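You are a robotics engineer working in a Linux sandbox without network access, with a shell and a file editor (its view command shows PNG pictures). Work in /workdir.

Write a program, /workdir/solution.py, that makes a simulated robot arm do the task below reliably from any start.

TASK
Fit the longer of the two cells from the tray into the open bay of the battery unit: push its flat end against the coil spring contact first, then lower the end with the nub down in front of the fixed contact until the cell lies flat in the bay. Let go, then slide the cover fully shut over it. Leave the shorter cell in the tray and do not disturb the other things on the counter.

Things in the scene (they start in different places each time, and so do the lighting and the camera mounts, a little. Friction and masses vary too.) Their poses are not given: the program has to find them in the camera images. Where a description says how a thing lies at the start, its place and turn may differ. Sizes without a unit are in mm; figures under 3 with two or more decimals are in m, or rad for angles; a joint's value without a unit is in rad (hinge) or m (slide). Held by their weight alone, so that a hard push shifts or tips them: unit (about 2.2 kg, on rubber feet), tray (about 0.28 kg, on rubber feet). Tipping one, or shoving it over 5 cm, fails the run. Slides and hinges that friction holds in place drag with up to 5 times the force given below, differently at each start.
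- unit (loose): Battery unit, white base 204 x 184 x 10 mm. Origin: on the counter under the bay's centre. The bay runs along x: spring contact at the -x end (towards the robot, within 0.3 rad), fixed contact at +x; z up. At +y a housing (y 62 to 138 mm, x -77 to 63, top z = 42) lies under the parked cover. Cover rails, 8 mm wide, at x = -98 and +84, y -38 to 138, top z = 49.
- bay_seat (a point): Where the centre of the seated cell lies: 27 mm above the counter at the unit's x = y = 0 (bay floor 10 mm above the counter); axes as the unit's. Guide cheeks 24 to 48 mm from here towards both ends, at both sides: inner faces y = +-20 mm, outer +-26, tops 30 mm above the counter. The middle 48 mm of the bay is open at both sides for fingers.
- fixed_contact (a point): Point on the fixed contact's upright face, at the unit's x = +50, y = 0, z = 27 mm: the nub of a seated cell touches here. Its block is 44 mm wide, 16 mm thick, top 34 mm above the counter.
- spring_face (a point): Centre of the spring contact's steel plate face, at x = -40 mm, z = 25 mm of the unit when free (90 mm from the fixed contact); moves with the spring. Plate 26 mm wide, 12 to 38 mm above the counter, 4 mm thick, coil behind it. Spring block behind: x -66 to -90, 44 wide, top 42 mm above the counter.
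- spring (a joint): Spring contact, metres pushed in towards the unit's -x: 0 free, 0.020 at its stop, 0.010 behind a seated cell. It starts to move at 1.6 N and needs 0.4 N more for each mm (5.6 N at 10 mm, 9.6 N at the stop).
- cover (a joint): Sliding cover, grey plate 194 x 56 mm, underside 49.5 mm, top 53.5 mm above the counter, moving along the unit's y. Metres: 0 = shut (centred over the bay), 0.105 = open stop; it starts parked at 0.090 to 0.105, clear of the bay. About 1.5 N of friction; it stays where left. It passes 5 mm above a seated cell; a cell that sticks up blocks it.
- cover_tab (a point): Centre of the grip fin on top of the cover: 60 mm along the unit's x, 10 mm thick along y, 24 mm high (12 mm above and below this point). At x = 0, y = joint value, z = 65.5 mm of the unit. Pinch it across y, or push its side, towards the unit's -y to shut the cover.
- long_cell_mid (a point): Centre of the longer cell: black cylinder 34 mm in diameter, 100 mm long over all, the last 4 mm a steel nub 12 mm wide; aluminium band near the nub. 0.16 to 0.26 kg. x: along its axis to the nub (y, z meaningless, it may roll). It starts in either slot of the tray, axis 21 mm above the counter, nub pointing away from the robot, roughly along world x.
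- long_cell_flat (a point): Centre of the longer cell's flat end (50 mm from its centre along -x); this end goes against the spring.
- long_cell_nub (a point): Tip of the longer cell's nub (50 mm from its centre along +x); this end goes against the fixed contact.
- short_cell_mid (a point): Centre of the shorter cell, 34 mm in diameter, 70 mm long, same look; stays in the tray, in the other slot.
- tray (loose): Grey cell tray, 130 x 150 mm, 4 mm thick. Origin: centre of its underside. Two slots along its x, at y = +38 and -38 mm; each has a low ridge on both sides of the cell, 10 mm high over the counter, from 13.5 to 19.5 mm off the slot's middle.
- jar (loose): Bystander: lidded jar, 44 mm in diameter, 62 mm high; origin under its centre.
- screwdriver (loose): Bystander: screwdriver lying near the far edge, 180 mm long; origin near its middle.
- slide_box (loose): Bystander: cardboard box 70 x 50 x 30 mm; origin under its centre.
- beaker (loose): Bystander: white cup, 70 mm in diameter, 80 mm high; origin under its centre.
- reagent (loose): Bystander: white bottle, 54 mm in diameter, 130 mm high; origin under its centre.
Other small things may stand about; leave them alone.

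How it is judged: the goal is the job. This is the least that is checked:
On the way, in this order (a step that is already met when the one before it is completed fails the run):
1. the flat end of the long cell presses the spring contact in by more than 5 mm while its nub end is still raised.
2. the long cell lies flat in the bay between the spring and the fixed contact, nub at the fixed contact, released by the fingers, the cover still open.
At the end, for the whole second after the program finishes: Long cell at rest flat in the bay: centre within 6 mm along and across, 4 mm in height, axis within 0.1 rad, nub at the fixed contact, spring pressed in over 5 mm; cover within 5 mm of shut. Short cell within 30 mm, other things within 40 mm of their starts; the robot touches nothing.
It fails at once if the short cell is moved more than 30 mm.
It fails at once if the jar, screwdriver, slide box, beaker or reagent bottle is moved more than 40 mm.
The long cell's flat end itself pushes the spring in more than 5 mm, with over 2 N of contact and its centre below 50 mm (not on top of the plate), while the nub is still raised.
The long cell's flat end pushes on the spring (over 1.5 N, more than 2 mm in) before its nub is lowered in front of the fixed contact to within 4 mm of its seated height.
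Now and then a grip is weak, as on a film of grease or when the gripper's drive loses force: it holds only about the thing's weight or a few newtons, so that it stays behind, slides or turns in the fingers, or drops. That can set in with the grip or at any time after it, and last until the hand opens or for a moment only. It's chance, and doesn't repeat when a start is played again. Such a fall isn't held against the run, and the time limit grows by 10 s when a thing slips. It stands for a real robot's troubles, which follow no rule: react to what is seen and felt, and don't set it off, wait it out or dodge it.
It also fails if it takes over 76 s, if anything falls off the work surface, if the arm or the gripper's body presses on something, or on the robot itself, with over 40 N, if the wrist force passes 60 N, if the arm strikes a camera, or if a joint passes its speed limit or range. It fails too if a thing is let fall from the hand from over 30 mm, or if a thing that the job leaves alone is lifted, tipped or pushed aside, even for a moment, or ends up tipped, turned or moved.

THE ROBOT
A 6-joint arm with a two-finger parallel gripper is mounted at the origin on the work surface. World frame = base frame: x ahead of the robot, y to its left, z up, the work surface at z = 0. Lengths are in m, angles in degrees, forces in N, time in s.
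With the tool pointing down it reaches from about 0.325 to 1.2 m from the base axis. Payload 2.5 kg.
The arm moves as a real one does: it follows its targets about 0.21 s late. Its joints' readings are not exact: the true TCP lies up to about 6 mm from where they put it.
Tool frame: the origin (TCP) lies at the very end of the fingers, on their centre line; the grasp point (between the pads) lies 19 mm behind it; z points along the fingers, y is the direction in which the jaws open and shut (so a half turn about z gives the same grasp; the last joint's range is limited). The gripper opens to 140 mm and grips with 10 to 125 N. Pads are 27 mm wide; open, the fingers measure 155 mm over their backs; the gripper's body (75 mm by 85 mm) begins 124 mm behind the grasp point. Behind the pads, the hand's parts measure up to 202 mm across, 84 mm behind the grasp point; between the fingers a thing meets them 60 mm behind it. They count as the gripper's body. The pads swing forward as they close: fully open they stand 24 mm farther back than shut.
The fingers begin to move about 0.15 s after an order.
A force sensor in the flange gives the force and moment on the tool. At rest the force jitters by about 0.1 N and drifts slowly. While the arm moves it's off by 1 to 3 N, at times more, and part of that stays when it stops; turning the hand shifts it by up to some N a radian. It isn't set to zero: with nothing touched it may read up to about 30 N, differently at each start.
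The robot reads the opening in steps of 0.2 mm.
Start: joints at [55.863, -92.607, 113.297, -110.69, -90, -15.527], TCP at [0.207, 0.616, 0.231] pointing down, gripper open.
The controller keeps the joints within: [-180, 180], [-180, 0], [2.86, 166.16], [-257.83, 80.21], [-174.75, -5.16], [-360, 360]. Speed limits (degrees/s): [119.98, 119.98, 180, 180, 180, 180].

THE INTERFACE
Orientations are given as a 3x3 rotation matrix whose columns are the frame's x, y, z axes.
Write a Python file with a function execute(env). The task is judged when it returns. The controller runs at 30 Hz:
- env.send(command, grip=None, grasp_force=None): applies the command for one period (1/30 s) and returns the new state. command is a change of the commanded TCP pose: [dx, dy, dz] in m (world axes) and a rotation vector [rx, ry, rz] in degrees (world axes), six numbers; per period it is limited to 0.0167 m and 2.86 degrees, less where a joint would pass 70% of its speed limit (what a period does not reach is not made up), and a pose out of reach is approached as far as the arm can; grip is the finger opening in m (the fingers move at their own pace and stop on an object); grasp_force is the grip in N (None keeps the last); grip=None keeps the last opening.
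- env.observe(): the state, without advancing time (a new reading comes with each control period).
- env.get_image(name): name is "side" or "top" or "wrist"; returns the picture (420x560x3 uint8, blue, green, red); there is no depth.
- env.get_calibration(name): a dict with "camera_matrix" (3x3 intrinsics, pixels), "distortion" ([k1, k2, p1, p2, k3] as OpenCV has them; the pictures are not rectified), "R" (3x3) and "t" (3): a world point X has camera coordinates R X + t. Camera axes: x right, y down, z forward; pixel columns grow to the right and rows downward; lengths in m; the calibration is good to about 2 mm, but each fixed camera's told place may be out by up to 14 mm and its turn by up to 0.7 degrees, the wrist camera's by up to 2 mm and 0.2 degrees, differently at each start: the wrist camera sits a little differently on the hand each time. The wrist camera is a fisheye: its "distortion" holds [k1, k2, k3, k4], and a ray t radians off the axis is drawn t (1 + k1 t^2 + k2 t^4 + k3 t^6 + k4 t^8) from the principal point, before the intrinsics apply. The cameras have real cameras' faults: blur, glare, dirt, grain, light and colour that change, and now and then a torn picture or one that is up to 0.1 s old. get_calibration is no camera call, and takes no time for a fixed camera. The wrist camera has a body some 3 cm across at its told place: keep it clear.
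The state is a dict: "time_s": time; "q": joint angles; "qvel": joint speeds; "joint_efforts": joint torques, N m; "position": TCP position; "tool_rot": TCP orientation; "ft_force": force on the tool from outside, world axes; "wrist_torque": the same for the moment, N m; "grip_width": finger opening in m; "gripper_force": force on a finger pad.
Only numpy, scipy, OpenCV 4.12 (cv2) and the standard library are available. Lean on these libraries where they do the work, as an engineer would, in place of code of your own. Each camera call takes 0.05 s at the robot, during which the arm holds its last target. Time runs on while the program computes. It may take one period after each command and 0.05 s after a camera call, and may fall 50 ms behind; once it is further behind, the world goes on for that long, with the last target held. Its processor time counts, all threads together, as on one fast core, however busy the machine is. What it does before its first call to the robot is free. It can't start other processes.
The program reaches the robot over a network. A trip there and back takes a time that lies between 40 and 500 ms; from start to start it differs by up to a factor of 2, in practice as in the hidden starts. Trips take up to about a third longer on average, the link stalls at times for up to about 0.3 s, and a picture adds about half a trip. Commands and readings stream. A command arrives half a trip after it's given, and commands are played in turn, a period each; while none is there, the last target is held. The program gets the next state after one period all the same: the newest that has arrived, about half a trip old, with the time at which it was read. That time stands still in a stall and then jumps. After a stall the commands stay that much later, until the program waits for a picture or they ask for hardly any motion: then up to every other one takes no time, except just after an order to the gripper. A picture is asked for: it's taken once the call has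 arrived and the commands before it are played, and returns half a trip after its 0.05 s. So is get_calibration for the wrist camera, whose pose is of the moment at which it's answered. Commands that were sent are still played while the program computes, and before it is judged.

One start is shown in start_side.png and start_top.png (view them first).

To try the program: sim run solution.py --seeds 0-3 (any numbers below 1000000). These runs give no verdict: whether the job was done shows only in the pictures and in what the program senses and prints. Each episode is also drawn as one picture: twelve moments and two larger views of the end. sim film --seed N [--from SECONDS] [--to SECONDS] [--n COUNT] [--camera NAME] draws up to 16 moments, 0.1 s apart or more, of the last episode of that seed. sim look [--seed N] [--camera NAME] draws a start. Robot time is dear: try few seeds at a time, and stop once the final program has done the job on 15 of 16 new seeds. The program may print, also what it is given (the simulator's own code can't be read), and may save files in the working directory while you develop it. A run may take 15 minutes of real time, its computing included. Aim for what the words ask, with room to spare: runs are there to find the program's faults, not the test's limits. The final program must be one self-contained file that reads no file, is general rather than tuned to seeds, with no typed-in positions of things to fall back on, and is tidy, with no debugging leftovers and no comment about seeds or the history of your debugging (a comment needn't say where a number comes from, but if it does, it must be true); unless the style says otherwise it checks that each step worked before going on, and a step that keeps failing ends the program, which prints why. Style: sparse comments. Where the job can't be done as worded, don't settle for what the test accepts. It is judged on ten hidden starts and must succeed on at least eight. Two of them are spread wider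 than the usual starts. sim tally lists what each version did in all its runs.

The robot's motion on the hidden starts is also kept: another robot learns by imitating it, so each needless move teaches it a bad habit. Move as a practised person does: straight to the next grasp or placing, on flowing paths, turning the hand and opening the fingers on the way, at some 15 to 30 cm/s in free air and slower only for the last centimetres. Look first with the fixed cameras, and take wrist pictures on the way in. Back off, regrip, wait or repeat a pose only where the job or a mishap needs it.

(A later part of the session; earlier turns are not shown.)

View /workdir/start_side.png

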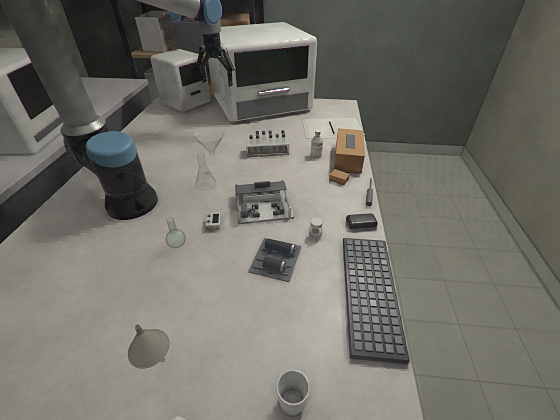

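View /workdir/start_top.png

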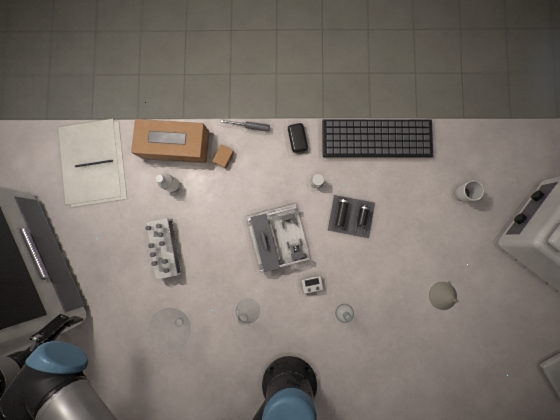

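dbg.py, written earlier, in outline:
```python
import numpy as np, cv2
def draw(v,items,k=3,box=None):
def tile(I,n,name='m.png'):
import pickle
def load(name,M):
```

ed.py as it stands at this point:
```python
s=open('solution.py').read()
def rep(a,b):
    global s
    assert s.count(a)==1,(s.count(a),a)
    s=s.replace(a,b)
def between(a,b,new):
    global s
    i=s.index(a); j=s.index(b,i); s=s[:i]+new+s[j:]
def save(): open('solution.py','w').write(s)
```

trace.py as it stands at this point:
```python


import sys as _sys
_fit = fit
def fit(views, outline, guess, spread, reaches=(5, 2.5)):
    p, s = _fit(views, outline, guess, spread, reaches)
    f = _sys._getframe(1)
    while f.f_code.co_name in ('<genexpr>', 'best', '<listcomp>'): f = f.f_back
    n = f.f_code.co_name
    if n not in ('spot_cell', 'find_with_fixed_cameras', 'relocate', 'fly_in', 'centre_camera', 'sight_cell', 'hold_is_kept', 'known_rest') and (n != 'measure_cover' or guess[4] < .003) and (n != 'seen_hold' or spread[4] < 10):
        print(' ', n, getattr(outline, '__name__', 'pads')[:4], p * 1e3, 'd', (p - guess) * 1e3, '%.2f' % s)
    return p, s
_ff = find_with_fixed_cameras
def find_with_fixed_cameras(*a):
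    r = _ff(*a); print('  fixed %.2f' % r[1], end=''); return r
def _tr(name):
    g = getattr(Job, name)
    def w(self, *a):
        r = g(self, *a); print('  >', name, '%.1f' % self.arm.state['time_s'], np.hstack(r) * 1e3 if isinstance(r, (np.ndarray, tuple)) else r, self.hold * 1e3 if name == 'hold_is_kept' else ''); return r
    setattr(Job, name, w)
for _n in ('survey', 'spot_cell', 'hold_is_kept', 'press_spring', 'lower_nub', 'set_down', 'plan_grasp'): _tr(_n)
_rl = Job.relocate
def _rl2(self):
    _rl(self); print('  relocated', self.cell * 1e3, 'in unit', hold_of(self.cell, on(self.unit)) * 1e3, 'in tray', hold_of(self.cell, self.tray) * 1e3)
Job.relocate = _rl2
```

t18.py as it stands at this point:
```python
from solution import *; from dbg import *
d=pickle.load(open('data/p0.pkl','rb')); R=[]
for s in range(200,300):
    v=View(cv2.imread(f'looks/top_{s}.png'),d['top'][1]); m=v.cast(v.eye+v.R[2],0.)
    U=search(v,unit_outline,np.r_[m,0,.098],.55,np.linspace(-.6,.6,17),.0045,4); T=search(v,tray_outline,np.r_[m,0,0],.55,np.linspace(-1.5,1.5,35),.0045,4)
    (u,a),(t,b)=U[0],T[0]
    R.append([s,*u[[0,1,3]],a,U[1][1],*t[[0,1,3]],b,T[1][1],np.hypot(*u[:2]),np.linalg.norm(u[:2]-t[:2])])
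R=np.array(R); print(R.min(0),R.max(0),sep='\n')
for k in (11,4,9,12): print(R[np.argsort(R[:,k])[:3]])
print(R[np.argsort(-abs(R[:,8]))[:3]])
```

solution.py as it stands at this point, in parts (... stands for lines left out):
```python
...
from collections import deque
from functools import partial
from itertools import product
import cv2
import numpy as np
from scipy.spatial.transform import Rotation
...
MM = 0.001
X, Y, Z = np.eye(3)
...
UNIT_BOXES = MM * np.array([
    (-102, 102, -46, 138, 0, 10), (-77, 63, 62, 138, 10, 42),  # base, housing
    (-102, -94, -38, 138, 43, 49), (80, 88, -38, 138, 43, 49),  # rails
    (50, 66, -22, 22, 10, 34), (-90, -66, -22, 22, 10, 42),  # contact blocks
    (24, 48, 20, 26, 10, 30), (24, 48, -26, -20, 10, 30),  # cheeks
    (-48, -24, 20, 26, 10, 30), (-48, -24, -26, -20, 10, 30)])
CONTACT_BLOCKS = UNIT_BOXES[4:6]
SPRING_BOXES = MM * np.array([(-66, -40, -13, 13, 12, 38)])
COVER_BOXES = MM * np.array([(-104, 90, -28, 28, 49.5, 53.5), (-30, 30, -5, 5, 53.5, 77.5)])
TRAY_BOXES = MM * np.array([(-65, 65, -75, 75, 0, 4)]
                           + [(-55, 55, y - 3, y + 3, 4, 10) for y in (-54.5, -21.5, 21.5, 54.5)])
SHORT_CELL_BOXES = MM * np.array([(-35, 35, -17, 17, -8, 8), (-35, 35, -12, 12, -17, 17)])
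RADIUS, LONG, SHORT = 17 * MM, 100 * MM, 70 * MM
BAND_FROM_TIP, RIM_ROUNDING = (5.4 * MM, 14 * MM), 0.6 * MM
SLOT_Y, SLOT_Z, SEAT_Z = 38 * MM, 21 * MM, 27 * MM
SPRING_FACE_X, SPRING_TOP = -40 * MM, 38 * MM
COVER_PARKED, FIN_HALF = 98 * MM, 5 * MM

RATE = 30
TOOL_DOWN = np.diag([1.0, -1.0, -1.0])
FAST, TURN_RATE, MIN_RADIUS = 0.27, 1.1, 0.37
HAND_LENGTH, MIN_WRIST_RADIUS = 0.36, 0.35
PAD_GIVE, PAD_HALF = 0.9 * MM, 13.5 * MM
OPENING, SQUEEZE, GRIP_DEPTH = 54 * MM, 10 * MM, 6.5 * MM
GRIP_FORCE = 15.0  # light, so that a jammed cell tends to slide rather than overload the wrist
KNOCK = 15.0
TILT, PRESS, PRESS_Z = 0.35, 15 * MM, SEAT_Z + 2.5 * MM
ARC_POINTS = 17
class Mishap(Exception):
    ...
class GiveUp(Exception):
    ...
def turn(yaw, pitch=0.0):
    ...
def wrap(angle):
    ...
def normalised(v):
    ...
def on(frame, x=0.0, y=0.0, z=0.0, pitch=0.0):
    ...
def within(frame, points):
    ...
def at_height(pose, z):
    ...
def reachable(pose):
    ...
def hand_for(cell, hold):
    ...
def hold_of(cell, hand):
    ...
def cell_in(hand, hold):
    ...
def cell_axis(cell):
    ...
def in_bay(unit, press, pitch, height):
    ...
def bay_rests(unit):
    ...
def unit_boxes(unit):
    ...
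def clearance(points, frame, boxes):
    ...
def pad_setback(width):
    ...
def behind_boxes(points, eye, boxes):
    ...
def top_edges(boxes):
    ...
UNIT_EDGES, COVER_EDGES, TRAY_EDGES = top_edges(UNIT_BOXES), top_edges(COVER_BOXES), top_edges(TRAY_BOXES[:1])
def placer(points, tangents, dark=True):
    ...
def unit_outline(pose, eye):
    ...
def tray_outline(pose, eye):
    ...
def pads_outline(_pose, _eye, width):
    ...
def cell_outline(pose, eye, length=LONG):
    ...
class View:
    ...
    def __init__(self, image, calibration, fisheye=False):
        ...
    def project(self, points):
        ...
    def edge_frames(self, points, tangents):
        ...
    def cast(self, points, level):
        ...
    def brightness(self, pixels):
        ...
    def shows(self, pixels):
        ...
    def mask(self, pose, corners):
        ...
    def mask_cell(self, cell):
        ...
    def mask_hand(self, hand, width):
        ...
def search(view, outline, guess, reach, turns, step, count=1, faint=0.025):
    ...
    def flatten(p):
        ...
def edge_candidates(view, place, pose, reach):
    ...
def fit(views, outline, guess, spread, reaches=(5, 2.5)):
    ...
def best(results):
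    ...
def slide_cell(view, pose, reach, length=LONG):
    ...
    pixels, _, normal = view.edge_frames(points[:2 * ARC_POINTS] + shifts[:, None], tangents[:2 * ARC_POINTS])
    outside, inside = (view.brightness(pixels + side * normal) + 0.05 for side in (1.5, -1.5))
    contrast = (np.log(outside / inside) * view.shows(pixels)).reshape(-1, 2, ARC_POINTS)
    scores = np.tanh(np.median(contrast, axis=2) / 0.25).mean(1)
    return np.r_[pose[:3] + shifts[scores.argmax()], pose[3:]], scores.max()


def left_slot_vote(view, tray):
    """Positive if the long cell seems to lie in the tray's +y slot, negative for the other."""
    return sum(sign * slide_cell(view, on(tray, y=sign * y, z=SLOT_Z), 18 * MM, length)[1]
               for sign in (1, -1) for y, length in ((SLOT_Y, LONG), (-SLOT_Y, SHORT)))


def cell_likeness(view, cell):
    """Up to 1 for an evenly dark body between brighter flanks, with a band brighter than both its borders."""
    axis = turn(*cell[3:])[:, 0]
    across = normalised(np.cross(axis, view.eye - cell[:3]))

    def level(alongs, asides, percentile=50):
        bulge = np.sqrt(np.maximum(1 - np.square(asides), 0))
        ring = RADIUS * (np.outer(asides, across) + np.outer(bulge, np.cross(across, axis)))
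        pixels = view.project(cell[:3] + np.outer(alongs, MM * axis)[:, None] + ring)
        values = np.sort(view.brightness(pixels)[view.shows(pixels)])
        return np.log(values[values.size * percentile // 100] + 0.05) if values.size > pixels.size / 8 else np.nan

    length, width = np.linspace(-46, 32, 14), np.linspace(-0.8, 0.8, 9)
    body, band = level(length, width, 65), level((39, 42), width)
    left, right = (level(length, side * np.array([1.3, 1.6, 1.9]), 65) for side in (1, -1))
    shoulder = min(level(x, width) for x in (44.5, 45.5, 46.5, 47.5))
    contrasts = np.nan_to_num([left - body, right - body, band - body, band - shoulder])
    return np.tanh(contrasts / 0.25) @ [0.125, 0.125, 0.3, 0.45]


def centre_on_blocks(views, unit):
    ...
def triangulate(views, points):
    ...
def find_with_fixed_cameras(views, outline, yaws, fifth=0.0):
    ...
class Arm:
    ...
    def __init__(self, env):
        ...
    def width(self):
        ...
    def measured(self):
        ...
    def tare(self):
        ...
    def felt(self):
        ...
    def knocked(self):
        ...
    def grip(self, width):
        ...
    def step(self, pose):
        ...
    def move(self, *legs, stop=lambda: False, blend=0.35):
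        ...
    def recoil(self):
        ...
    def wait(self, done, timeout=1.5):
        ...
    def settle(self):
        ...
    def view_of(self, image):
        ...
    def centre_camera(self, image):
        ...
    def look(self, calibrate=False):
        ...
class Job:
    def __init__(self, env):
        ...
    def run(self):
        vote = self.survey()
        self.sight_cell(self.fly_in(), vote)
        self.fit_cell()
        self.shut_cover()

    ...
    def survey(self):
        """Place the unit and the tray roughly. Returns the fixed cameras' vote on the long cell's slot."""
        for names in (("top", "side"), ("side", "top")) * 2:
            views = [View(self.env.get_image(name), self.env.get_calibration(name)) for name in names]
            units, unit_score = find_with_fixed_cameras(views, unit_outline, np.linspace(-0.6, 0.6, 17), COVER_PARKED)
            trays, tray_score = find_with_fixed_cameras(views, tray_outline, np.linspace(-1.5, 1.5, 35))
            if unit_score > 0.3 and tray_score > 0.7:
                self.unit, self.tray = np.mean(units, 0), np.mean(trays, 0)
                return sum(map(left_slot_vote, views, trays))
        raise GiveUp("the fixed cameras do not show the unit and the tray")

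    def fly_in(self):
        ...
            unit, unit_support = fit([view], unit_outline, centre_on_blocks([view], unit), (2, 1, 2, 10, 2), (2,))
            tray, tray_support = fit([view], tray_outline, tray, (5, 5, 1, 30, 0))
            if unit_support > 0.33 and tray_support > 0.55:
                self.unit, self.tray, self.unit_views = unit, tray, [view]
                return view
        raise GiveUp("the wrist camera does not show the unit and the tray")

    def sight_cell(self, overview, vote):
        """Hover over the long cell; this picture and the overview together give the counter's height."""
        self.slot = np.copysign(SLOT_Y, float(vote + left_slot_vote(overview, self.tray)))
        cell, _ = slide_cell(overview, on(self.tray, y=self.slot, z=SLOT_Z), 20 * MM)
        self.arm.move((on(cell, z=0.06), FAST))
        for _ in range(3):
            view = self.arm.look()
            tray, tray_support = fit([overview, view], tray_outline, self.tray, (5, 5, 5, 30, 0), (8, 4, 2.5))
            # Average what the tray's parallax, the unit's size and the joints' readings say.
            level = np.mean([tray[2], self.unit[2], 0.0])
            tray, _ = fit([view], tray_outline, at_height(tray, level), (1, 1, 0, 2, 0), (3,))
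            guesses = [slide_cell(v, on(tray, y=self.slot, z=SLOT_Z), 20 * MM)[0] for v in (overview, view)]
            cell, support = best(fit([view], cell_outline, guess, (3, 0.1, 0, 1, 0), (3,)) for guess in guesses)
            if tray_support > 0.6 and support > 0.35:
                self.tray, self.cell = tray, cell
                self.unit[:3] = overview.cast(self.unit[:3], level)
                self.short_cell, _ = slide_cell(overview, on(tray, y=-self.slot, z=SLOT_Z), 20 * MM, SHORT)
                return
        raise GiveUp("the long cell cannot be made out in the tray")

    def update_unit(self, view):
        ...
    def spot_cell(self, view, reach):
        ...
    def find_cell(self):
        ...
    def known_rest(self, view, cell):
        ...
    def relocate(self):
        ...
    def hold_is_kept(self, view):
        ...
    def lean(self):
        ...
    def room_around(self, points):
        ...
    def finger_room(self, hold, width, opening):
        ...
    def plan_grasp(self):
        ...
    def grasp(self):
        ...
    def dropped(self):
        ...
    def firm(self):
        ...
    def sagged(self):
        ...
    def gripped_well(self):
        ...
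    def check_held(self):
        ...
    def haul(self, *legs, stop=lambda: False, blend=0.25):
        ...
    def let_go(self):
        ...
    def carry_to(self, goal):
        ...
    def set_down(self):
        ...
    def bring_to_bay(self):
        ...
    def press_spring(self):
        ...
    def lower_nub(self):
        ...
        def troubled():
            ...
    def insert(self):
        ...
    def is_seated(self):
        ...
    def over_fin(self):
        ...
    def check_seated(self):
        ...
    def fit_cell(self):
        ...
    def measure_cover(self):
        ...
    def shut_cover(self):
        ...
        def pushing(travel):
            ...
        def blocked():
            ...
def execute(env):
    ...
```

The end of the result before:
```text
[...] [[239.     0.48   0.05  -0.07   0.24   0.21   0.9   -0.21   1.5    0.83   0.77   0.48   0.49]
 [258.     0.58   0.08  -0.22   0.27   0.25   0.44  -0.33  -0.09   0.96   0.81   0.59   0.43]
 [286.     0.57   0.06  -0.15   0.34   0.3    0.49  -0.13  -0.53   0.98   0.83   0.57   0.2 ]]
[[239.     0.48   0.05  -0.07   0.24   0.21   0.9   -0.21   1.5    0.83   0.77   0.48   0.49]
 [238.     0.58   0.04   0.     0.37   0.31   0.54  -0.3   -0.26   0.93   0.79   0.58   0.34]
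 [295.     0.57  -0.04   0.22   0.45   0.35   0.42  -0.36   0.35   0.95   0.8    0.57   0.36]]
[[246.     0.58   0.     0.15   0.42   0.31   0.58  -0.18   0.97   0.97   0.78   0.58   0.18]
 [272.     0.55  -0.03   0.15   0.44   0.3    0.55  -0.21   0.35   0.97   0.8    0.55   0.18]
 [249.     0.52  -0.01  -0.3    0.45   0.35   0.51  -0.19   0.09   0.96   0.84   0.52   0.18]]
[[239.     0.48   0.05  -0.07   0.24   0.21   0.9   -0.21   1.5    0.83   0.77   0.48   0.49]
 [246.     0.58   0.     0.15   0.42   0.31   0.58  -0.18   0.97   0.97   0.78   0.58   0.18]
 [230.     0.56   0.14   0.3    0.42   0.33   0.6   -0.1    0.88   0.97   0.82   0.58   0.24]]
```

```bash
cd /workdir; for s in 239 258; do f=$(sim look --seed $s --camera side | awk '{print $2}'); mv $f looks/side_$s.png; done; python3 -c "
from dbg import *
tile([cv2.resize(cv2.imread(f'looks/{c}_{s}.png'),None,fx=1.5,fy=1.5) for s in (239,258) for c in ('top','side')],2)"
```

View /workdir/m.png

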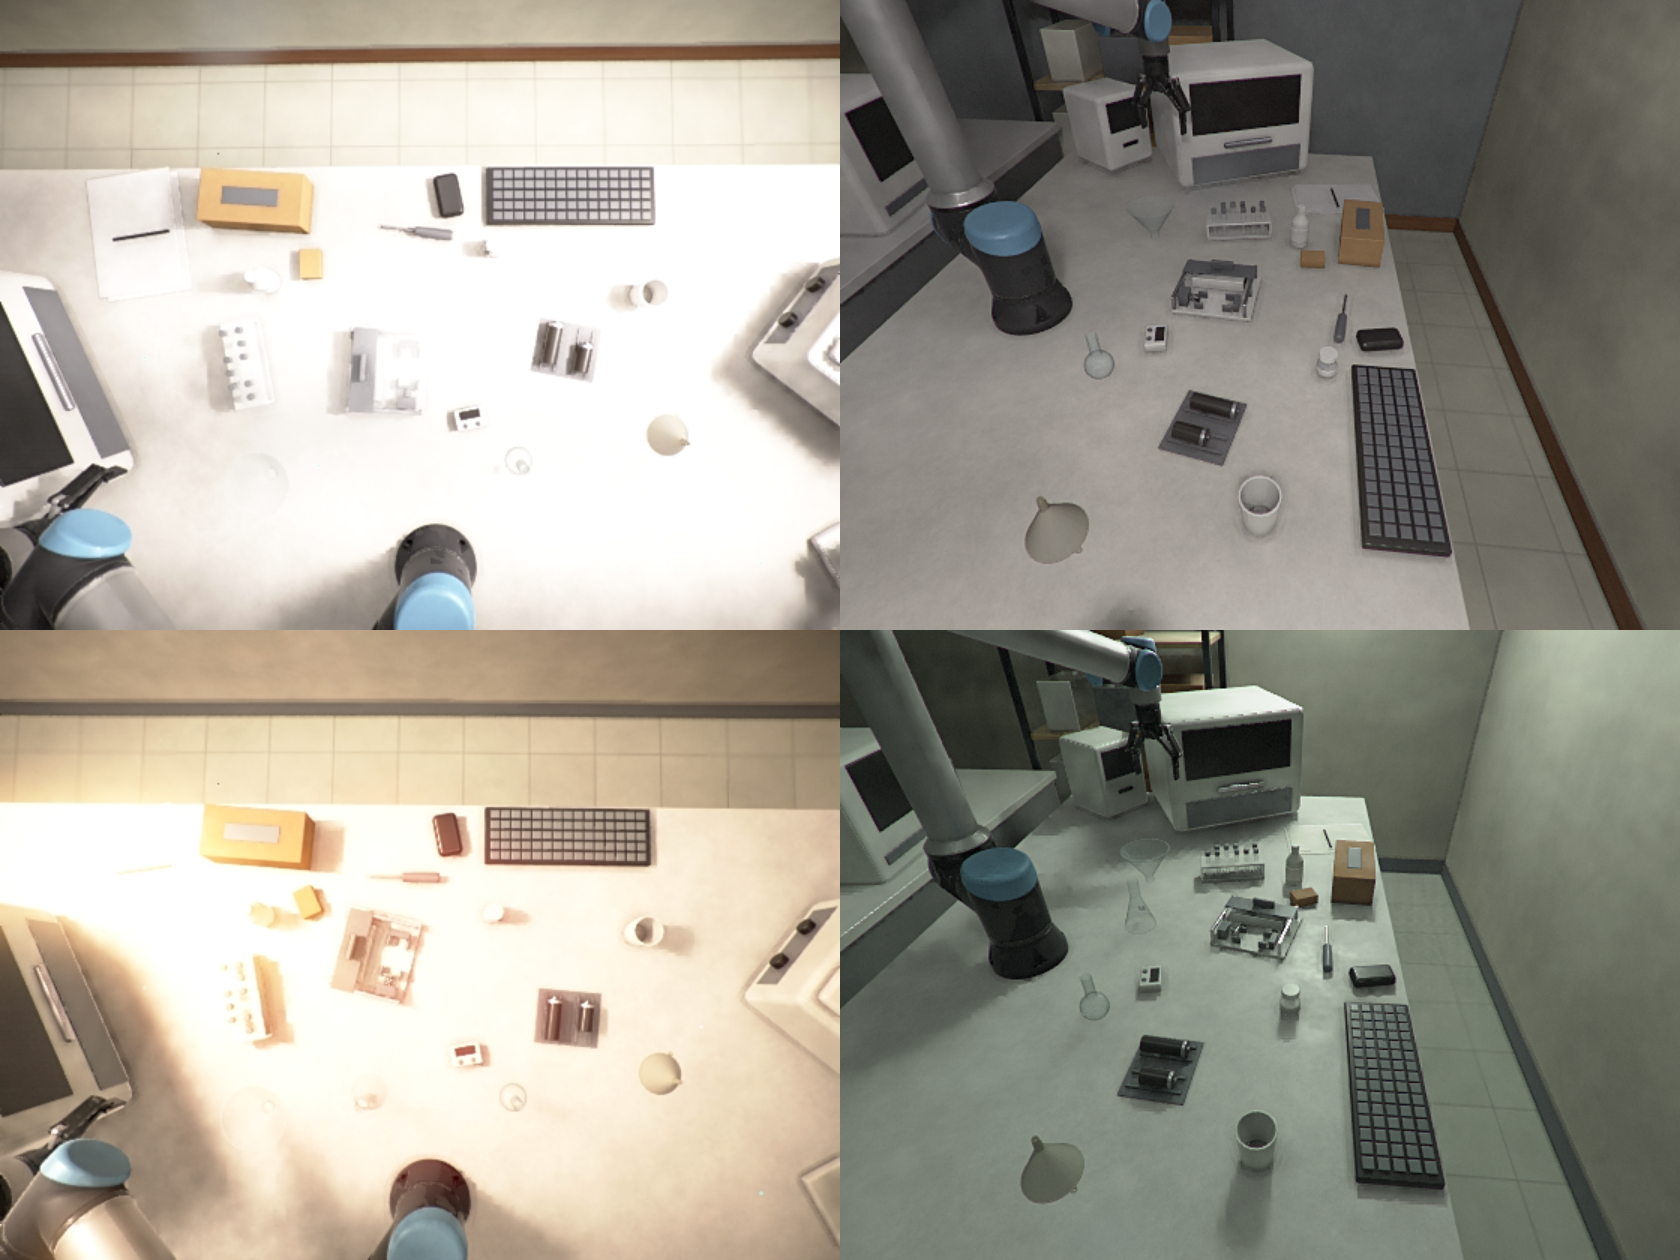

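```bash
cd /workdir; python3 - <<'E'
from ed import *
between('def left_slot_vote','def cell_likeness','''def slot_scores(view, tray):
    """How well the picture shows both cells, with the long one in each of the slots in turn."""
    return np.array([np.mean([slide_cell(view, on(tray, y=y, z=SLOT_Z), 18 * MM, length)[1]
                              for y, length in ((slot, LONG), (-slot, SHORT))]) for slot in SLOTS])


''')
rep('SLOT_Y, SLOT_Z, SEAT_Z = 38 * MM,','SLOTS, SLOT_Z, SEAT_Z = (38 * MM, -38 * MM),')
between('def find_with_fixed_cameras','# ------','''def fixed_camera_candidates(views, outline, yaws, fifth=0.0):
    """Search the first view and confirm in the second. Yields the pose in each, and the mean score."""
    middle = views[0].cast(views[0].eye + views[0].R[2], 0.0)
    for pose, score in search(views[0], outline, np.r_[middle, 0, fifth], 0.55, yaws, 4.5 * MM, count=5):
        other, other_score = search(views[1], outline, pose, 0.055, (-0.05, 0, 0.05), 3.5 * MM)[0]
        poses = [fit([view], outline, guess, (5, 5, 0, 50, 0), (2,))[0] for view, guess in zip(views, (pose, other))]
        yield poses, (score + other_score) / 2


''')
between('        """Place the unit and the tray roughly','        raise GiveUp("the fixed cameras','''        """Place the unit and the tray roughly. Returns the fixed cameras' votes on the long cell's slot."""
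        for names in (("top", "side"), ("side", "top")) * 2:
            views = [View(self.env.get_image(name), self.env.get_calibration(name)) for name in names]
            units = fixed_camera_candidates(views, unit_outline, np.linspace(-0.6, 0.6, 17), COVER_PARKED)
            trays = fixed_camera_candidates(views, tray_outline, np.linspace(-1.5, 1.5, 35))
            unit, unit_score = best(units)
            tray, tray_score = best((poses, score * sum(map(slot_scores, views, poses)).max() / 2)
                                    for poses, score in trays)
            if unit_score > 0.27 and tray_score > 0.4:
                self.unit, self.tray = np.mean(unit, 0), np.mean(tray, 0)
                return sum(map(slot_scores, views, tray))
''')
rep('self.slot = np.copysign(SLOT_Y, float(vote + left_slot_vote(overview, self.tray)))','self.slot = SLOTS[np.argmax(votes + slot_scores(overview, self.tray))]')
rep('overview, vote)','overview, votes)')
rep('''        vote = self.survey()
        self.sight_cell(self.fly_in(), vote)''','''        votes = self.survey()
        self.sight_cell(self.fly_in(), votes)''')
save()
E
sed -i 's/find_with_fixed_cameras/fixed_camera_candidates/; /^_ff = /,/^    r = _ff/d' trace.py
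cat > t19.py <<'E'
import solution as S
from solution import *; from dbg import *
import glob,os,time
d=pickle.load(open('data/p0.pkl','rb'))
P=[(s,[View(cv2.imread(f'looks/{c}_{s}.png'),d[c][1]) for c in('top','side')]) for s in [239,258,*range(100,136)]]
P=[P[0],(-239,P[0][1][::-1]),(-258,P[1][1][::-1])]+P[1:]+[(n,load(n,S)[1][:2]) for n in 'a_0 a_1 a_2 c_3 c_4 c_5 c_6'.split()]
for n,V in P:
    t0=time.time()
    U=list(fixed_camera_candidates(V,unit_outline,np.linspace(-.6,.6,17),.098))
    T=[(p,s*sum(map(slot_scores,V,p)).max()/2,s) for p,s in fixed_camera_candidates(V,tray_outline,np.linspace(-1.5,1.5,35))]
    far=lambda L:max([x[1] for x in L if np.linalg.norm(x[0][0][:2]-best(L)[0][0][:2])>.01],default=0)
    print(n,'U %.2f/%.2f T %.2f/%.2f rank %d'%(best(U)[1],far(U),best(T)[1],far(T),np.argmax([x[1] for x in T])),best(T)[0][0][:2],'%.2f'%(time.time()-t0))
R=[]
for f in glob.glob('data/[a-i]_*.pkl'):
    for k,(n,im,s) in enumerate(pickle.load(open(f,'rb'))[1]): R.append((im,f'{f[5:-4]} {k}'))
R+=[(cv2.imread(f),f) for f in glob.glob('looks/*.png')]
def tear(im):
    g=cv2.cvtColor(im,cv2.COLOR_BGR2GRAY).astype('f4'); g=cv2.blur(g,(3,1)); gx=g[:,2:]-g[:,:-2]
    e=np.abs(np.diff(gx,axis=0)).mean(1); r=e[3:-3]/np.maximum(e[:-6],e[6:]); return r.max(),r.argmax()+3
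R=sorted([(tear(im),im,n) for im,n in R],key=lambda x:-x[0][0]); print(len(R),[(round(float(t[0]),2),int(t[1]),n) for t,_,n in R[:20]])
tile([r[1] for r in R[:9]],3)
E
python3 t19.py
```

View /workdir/m.png

```text
239 U 0.35/0.33 T 0.83/0.66 rank 1 [ 0.53 -0.33] 0.69
-239 U 0.34/0.28 T 0.81/0.67 rank 0 [ 0.52 -0.31] 0.66
-258 U 0.37/0.29 T 0.92/0.64 rank 0 [ 0.44 -0.35] 0.67
258 U 0.36/0.35 T 0.92/0.64 rank 0 [ 0.44 -0.33] 0.73
100 U 0.44/0.36 T 0.89/0.72 rank 0 [ 0.53 -0.12] 0.67
101 U 0.48/0.35 T 0.92/0.69 rank 0 [ 0.51 -0.24] 0.68
102 U 0.44/0.40 T 0.94/0.74 rank 0 [ 0.49 -0.35] 0.72
103 U 0.40/0.33 T 0.95/0.73 rank 0 [ 0.6  -0.17] 0.71
104 U 0.41/0.35 T 0.97/0.77 rank 0 [ 0.42 -0.28] 0.71
105 U 0.43/0.37 T 0.84/0.72 rank 0 [ 0.49 -0.31] 0.70
106 U 0.48/0.34 T 0.92/0.73 rank 0 [ 0.6  -0.25] 0.65
107 U 0.48/0.40 T 0.97/0.64 rank 0 [ 0.47 -0.24] 0.66
108 U 0.45/0.42 T 0.94/0.74 rank 0 [ 0.39 -0.36] 0.68
109 U 0.46/0.38 T 0.93/0.68 rank 0 [ 0.45 -0.35] 0.67
110 U 0.48/0.42 T 0.91/0.64 rank 0 [ 0.6  -0.21] 0.67
111 U 0.44/0.38 T 0.96/0.73 rank 0 [ 0.53 -0.2 ] 0.68
112 U 0.43/0.34 T 0.83/0.73 rank 0 [ 0.6  -0.29] 0.69
113 U 0.47/0.40 T 0.92/0.70 rank 0 [ 0.49 -0.31] 0.67
114 U 0.46/0.40 T 0.94/0.83 rank 0 [ 0.44 -0.37] 0.65
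115 U 0.43/0.38 T 0.88/0.74 rank 0 [ 0.56 -0.38] 0.69
116 U 0.46/0.35 T 0.88/0.70 rank 0 [ 0.5  -0.21] 0.66
117 U 0.46/0.37 T 0.92/0.73 rank 0 [ 0.57 -0.34] 0.66
118 U 0.43/0.37 T 0.91/0.68 rank 0 [ 0.59 -0.33] 0.65
119 U 0.43/0.39 T 0.94/0.69 rank 0 [ 0.57 -0.3 ] 0.67
120 U 0.43/0.42 T 0.96/0.77 rank 0 [ 0.48 -0.31] 0.70
121 U 0.47/0.38 T 0.96/0.72 rank 0 [ 0.54 -0.32] 0.67
122 U 0.45/0.41 T 0.93/0.75 rank 0 [ 0.65 -0.15] 0.70
123 U 0.39/0.39 T 0.75/0.68 rank 0 [ 0.52 -0.31] 0.68
124 U 0.50/0.40 T 0.94/0.70 rank 0 [ 0.6  -0.19] 0.66
125 U 0.44/0.38 T 0.83/0.74 rank 0 [ 0.59 -0.23] 0.66
126 U 0.44/0.39 T 0.92/0.72 rank 0 [ 0.45 -0.22] 0.67
127 U 0.43/0.35 T 0.79/0.71 rank 0 [ 0.53 -0.14] 0.67
128 U 0.47/0.42 T 0.94/0.68 rank 0 [ 0.47 -0.24] 0.65
129 U 0.43/0.38 T 0.87/0.69 rank 0 [ 0.47 -0.15] 0.66
130 U 0.46/0.38 T 0.92/0.69 rank 0 [ 0.44 -0.29] 0.68
131 U 0.45/0.38 T 0.96/0.74 rank 0 [ 0.51 -0.21] 0.66
132 U 0.43/0.34 T 0.81/0.67 rank 0 [ 0.58 -0.33] 0.67
133 U 0.52/0.46 T 0.92/0.75 rank 0 [ 0.47 -0.35] 0.66
134 U 0.43/0.40 T 0.89/0.64 rank 0 [ 0.51 -0.3 ] 0.67
135 U 0.46/0.40 T 0.90/0.73 rank 0 [ 0.53 -0.24] 0.66
a_0 U 0.42/0.39 T 0.82/0.73 rank 0 [ 0.53 -0.19] 0.65
a_1 U 0.45/0.27 T 0.96/0.74 rank 0 [ 0.59 -0.21] 0.64
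a_2 U 0.52/0.48 T 0.95/0.68 rank 0 [ 0.54 -0.13] 0.67
c_3 U 0.43/0.40 T 0.91/0.80 rank 0 [ 0.57 -0.23] 0.70
c_4 U 0.44/0.40 T 0.94/0.72 rank 0 [ 0.46 -0.21] 0.68
c_5 U 0.48/0.40 T 0.90/0.77 rank 0 [ 0.53 -0.27] 0.65
c_6 U 0.45/0.38 T 0.95/0.77 rank 0 [ 0.61 -0.13] 0.66
428 [(5.0, 133, 'looks/top_239.png'), (4.77, 22, 'a_0 3'), (4.66, 60, 'looks/top_214.png'), (4.6, 26, 'c_5 0'), (4.6, 26, 'g_5 0'), (4.49, 38, 'looks/top_248.png'), (4.05, 22, 'f_0 3'), (3.85, 22, 'g_0 3'), (3.77, 5, 'looks/top_128.png'), (3.6, 140, 'looks/top_258.png'), (3.51, 64, 'looks/top_270.png'), (3.51, 145, 'looks/top_249.png'), (3.4, 125, 'looks/top_227.png'), (3.31, 138, 'looks/top_295.png'), (3.24, 132, 'looks/top_101.png'), (3.24, 132, 'looks/top_299.png'), (3.22, 31, 'looks/top_218.png'), (3.16, 136, 'looks/top_124.png'), (3.15, 127, 'looks/top_259.png'), (3.07, 319, 'a_2 3')]
```

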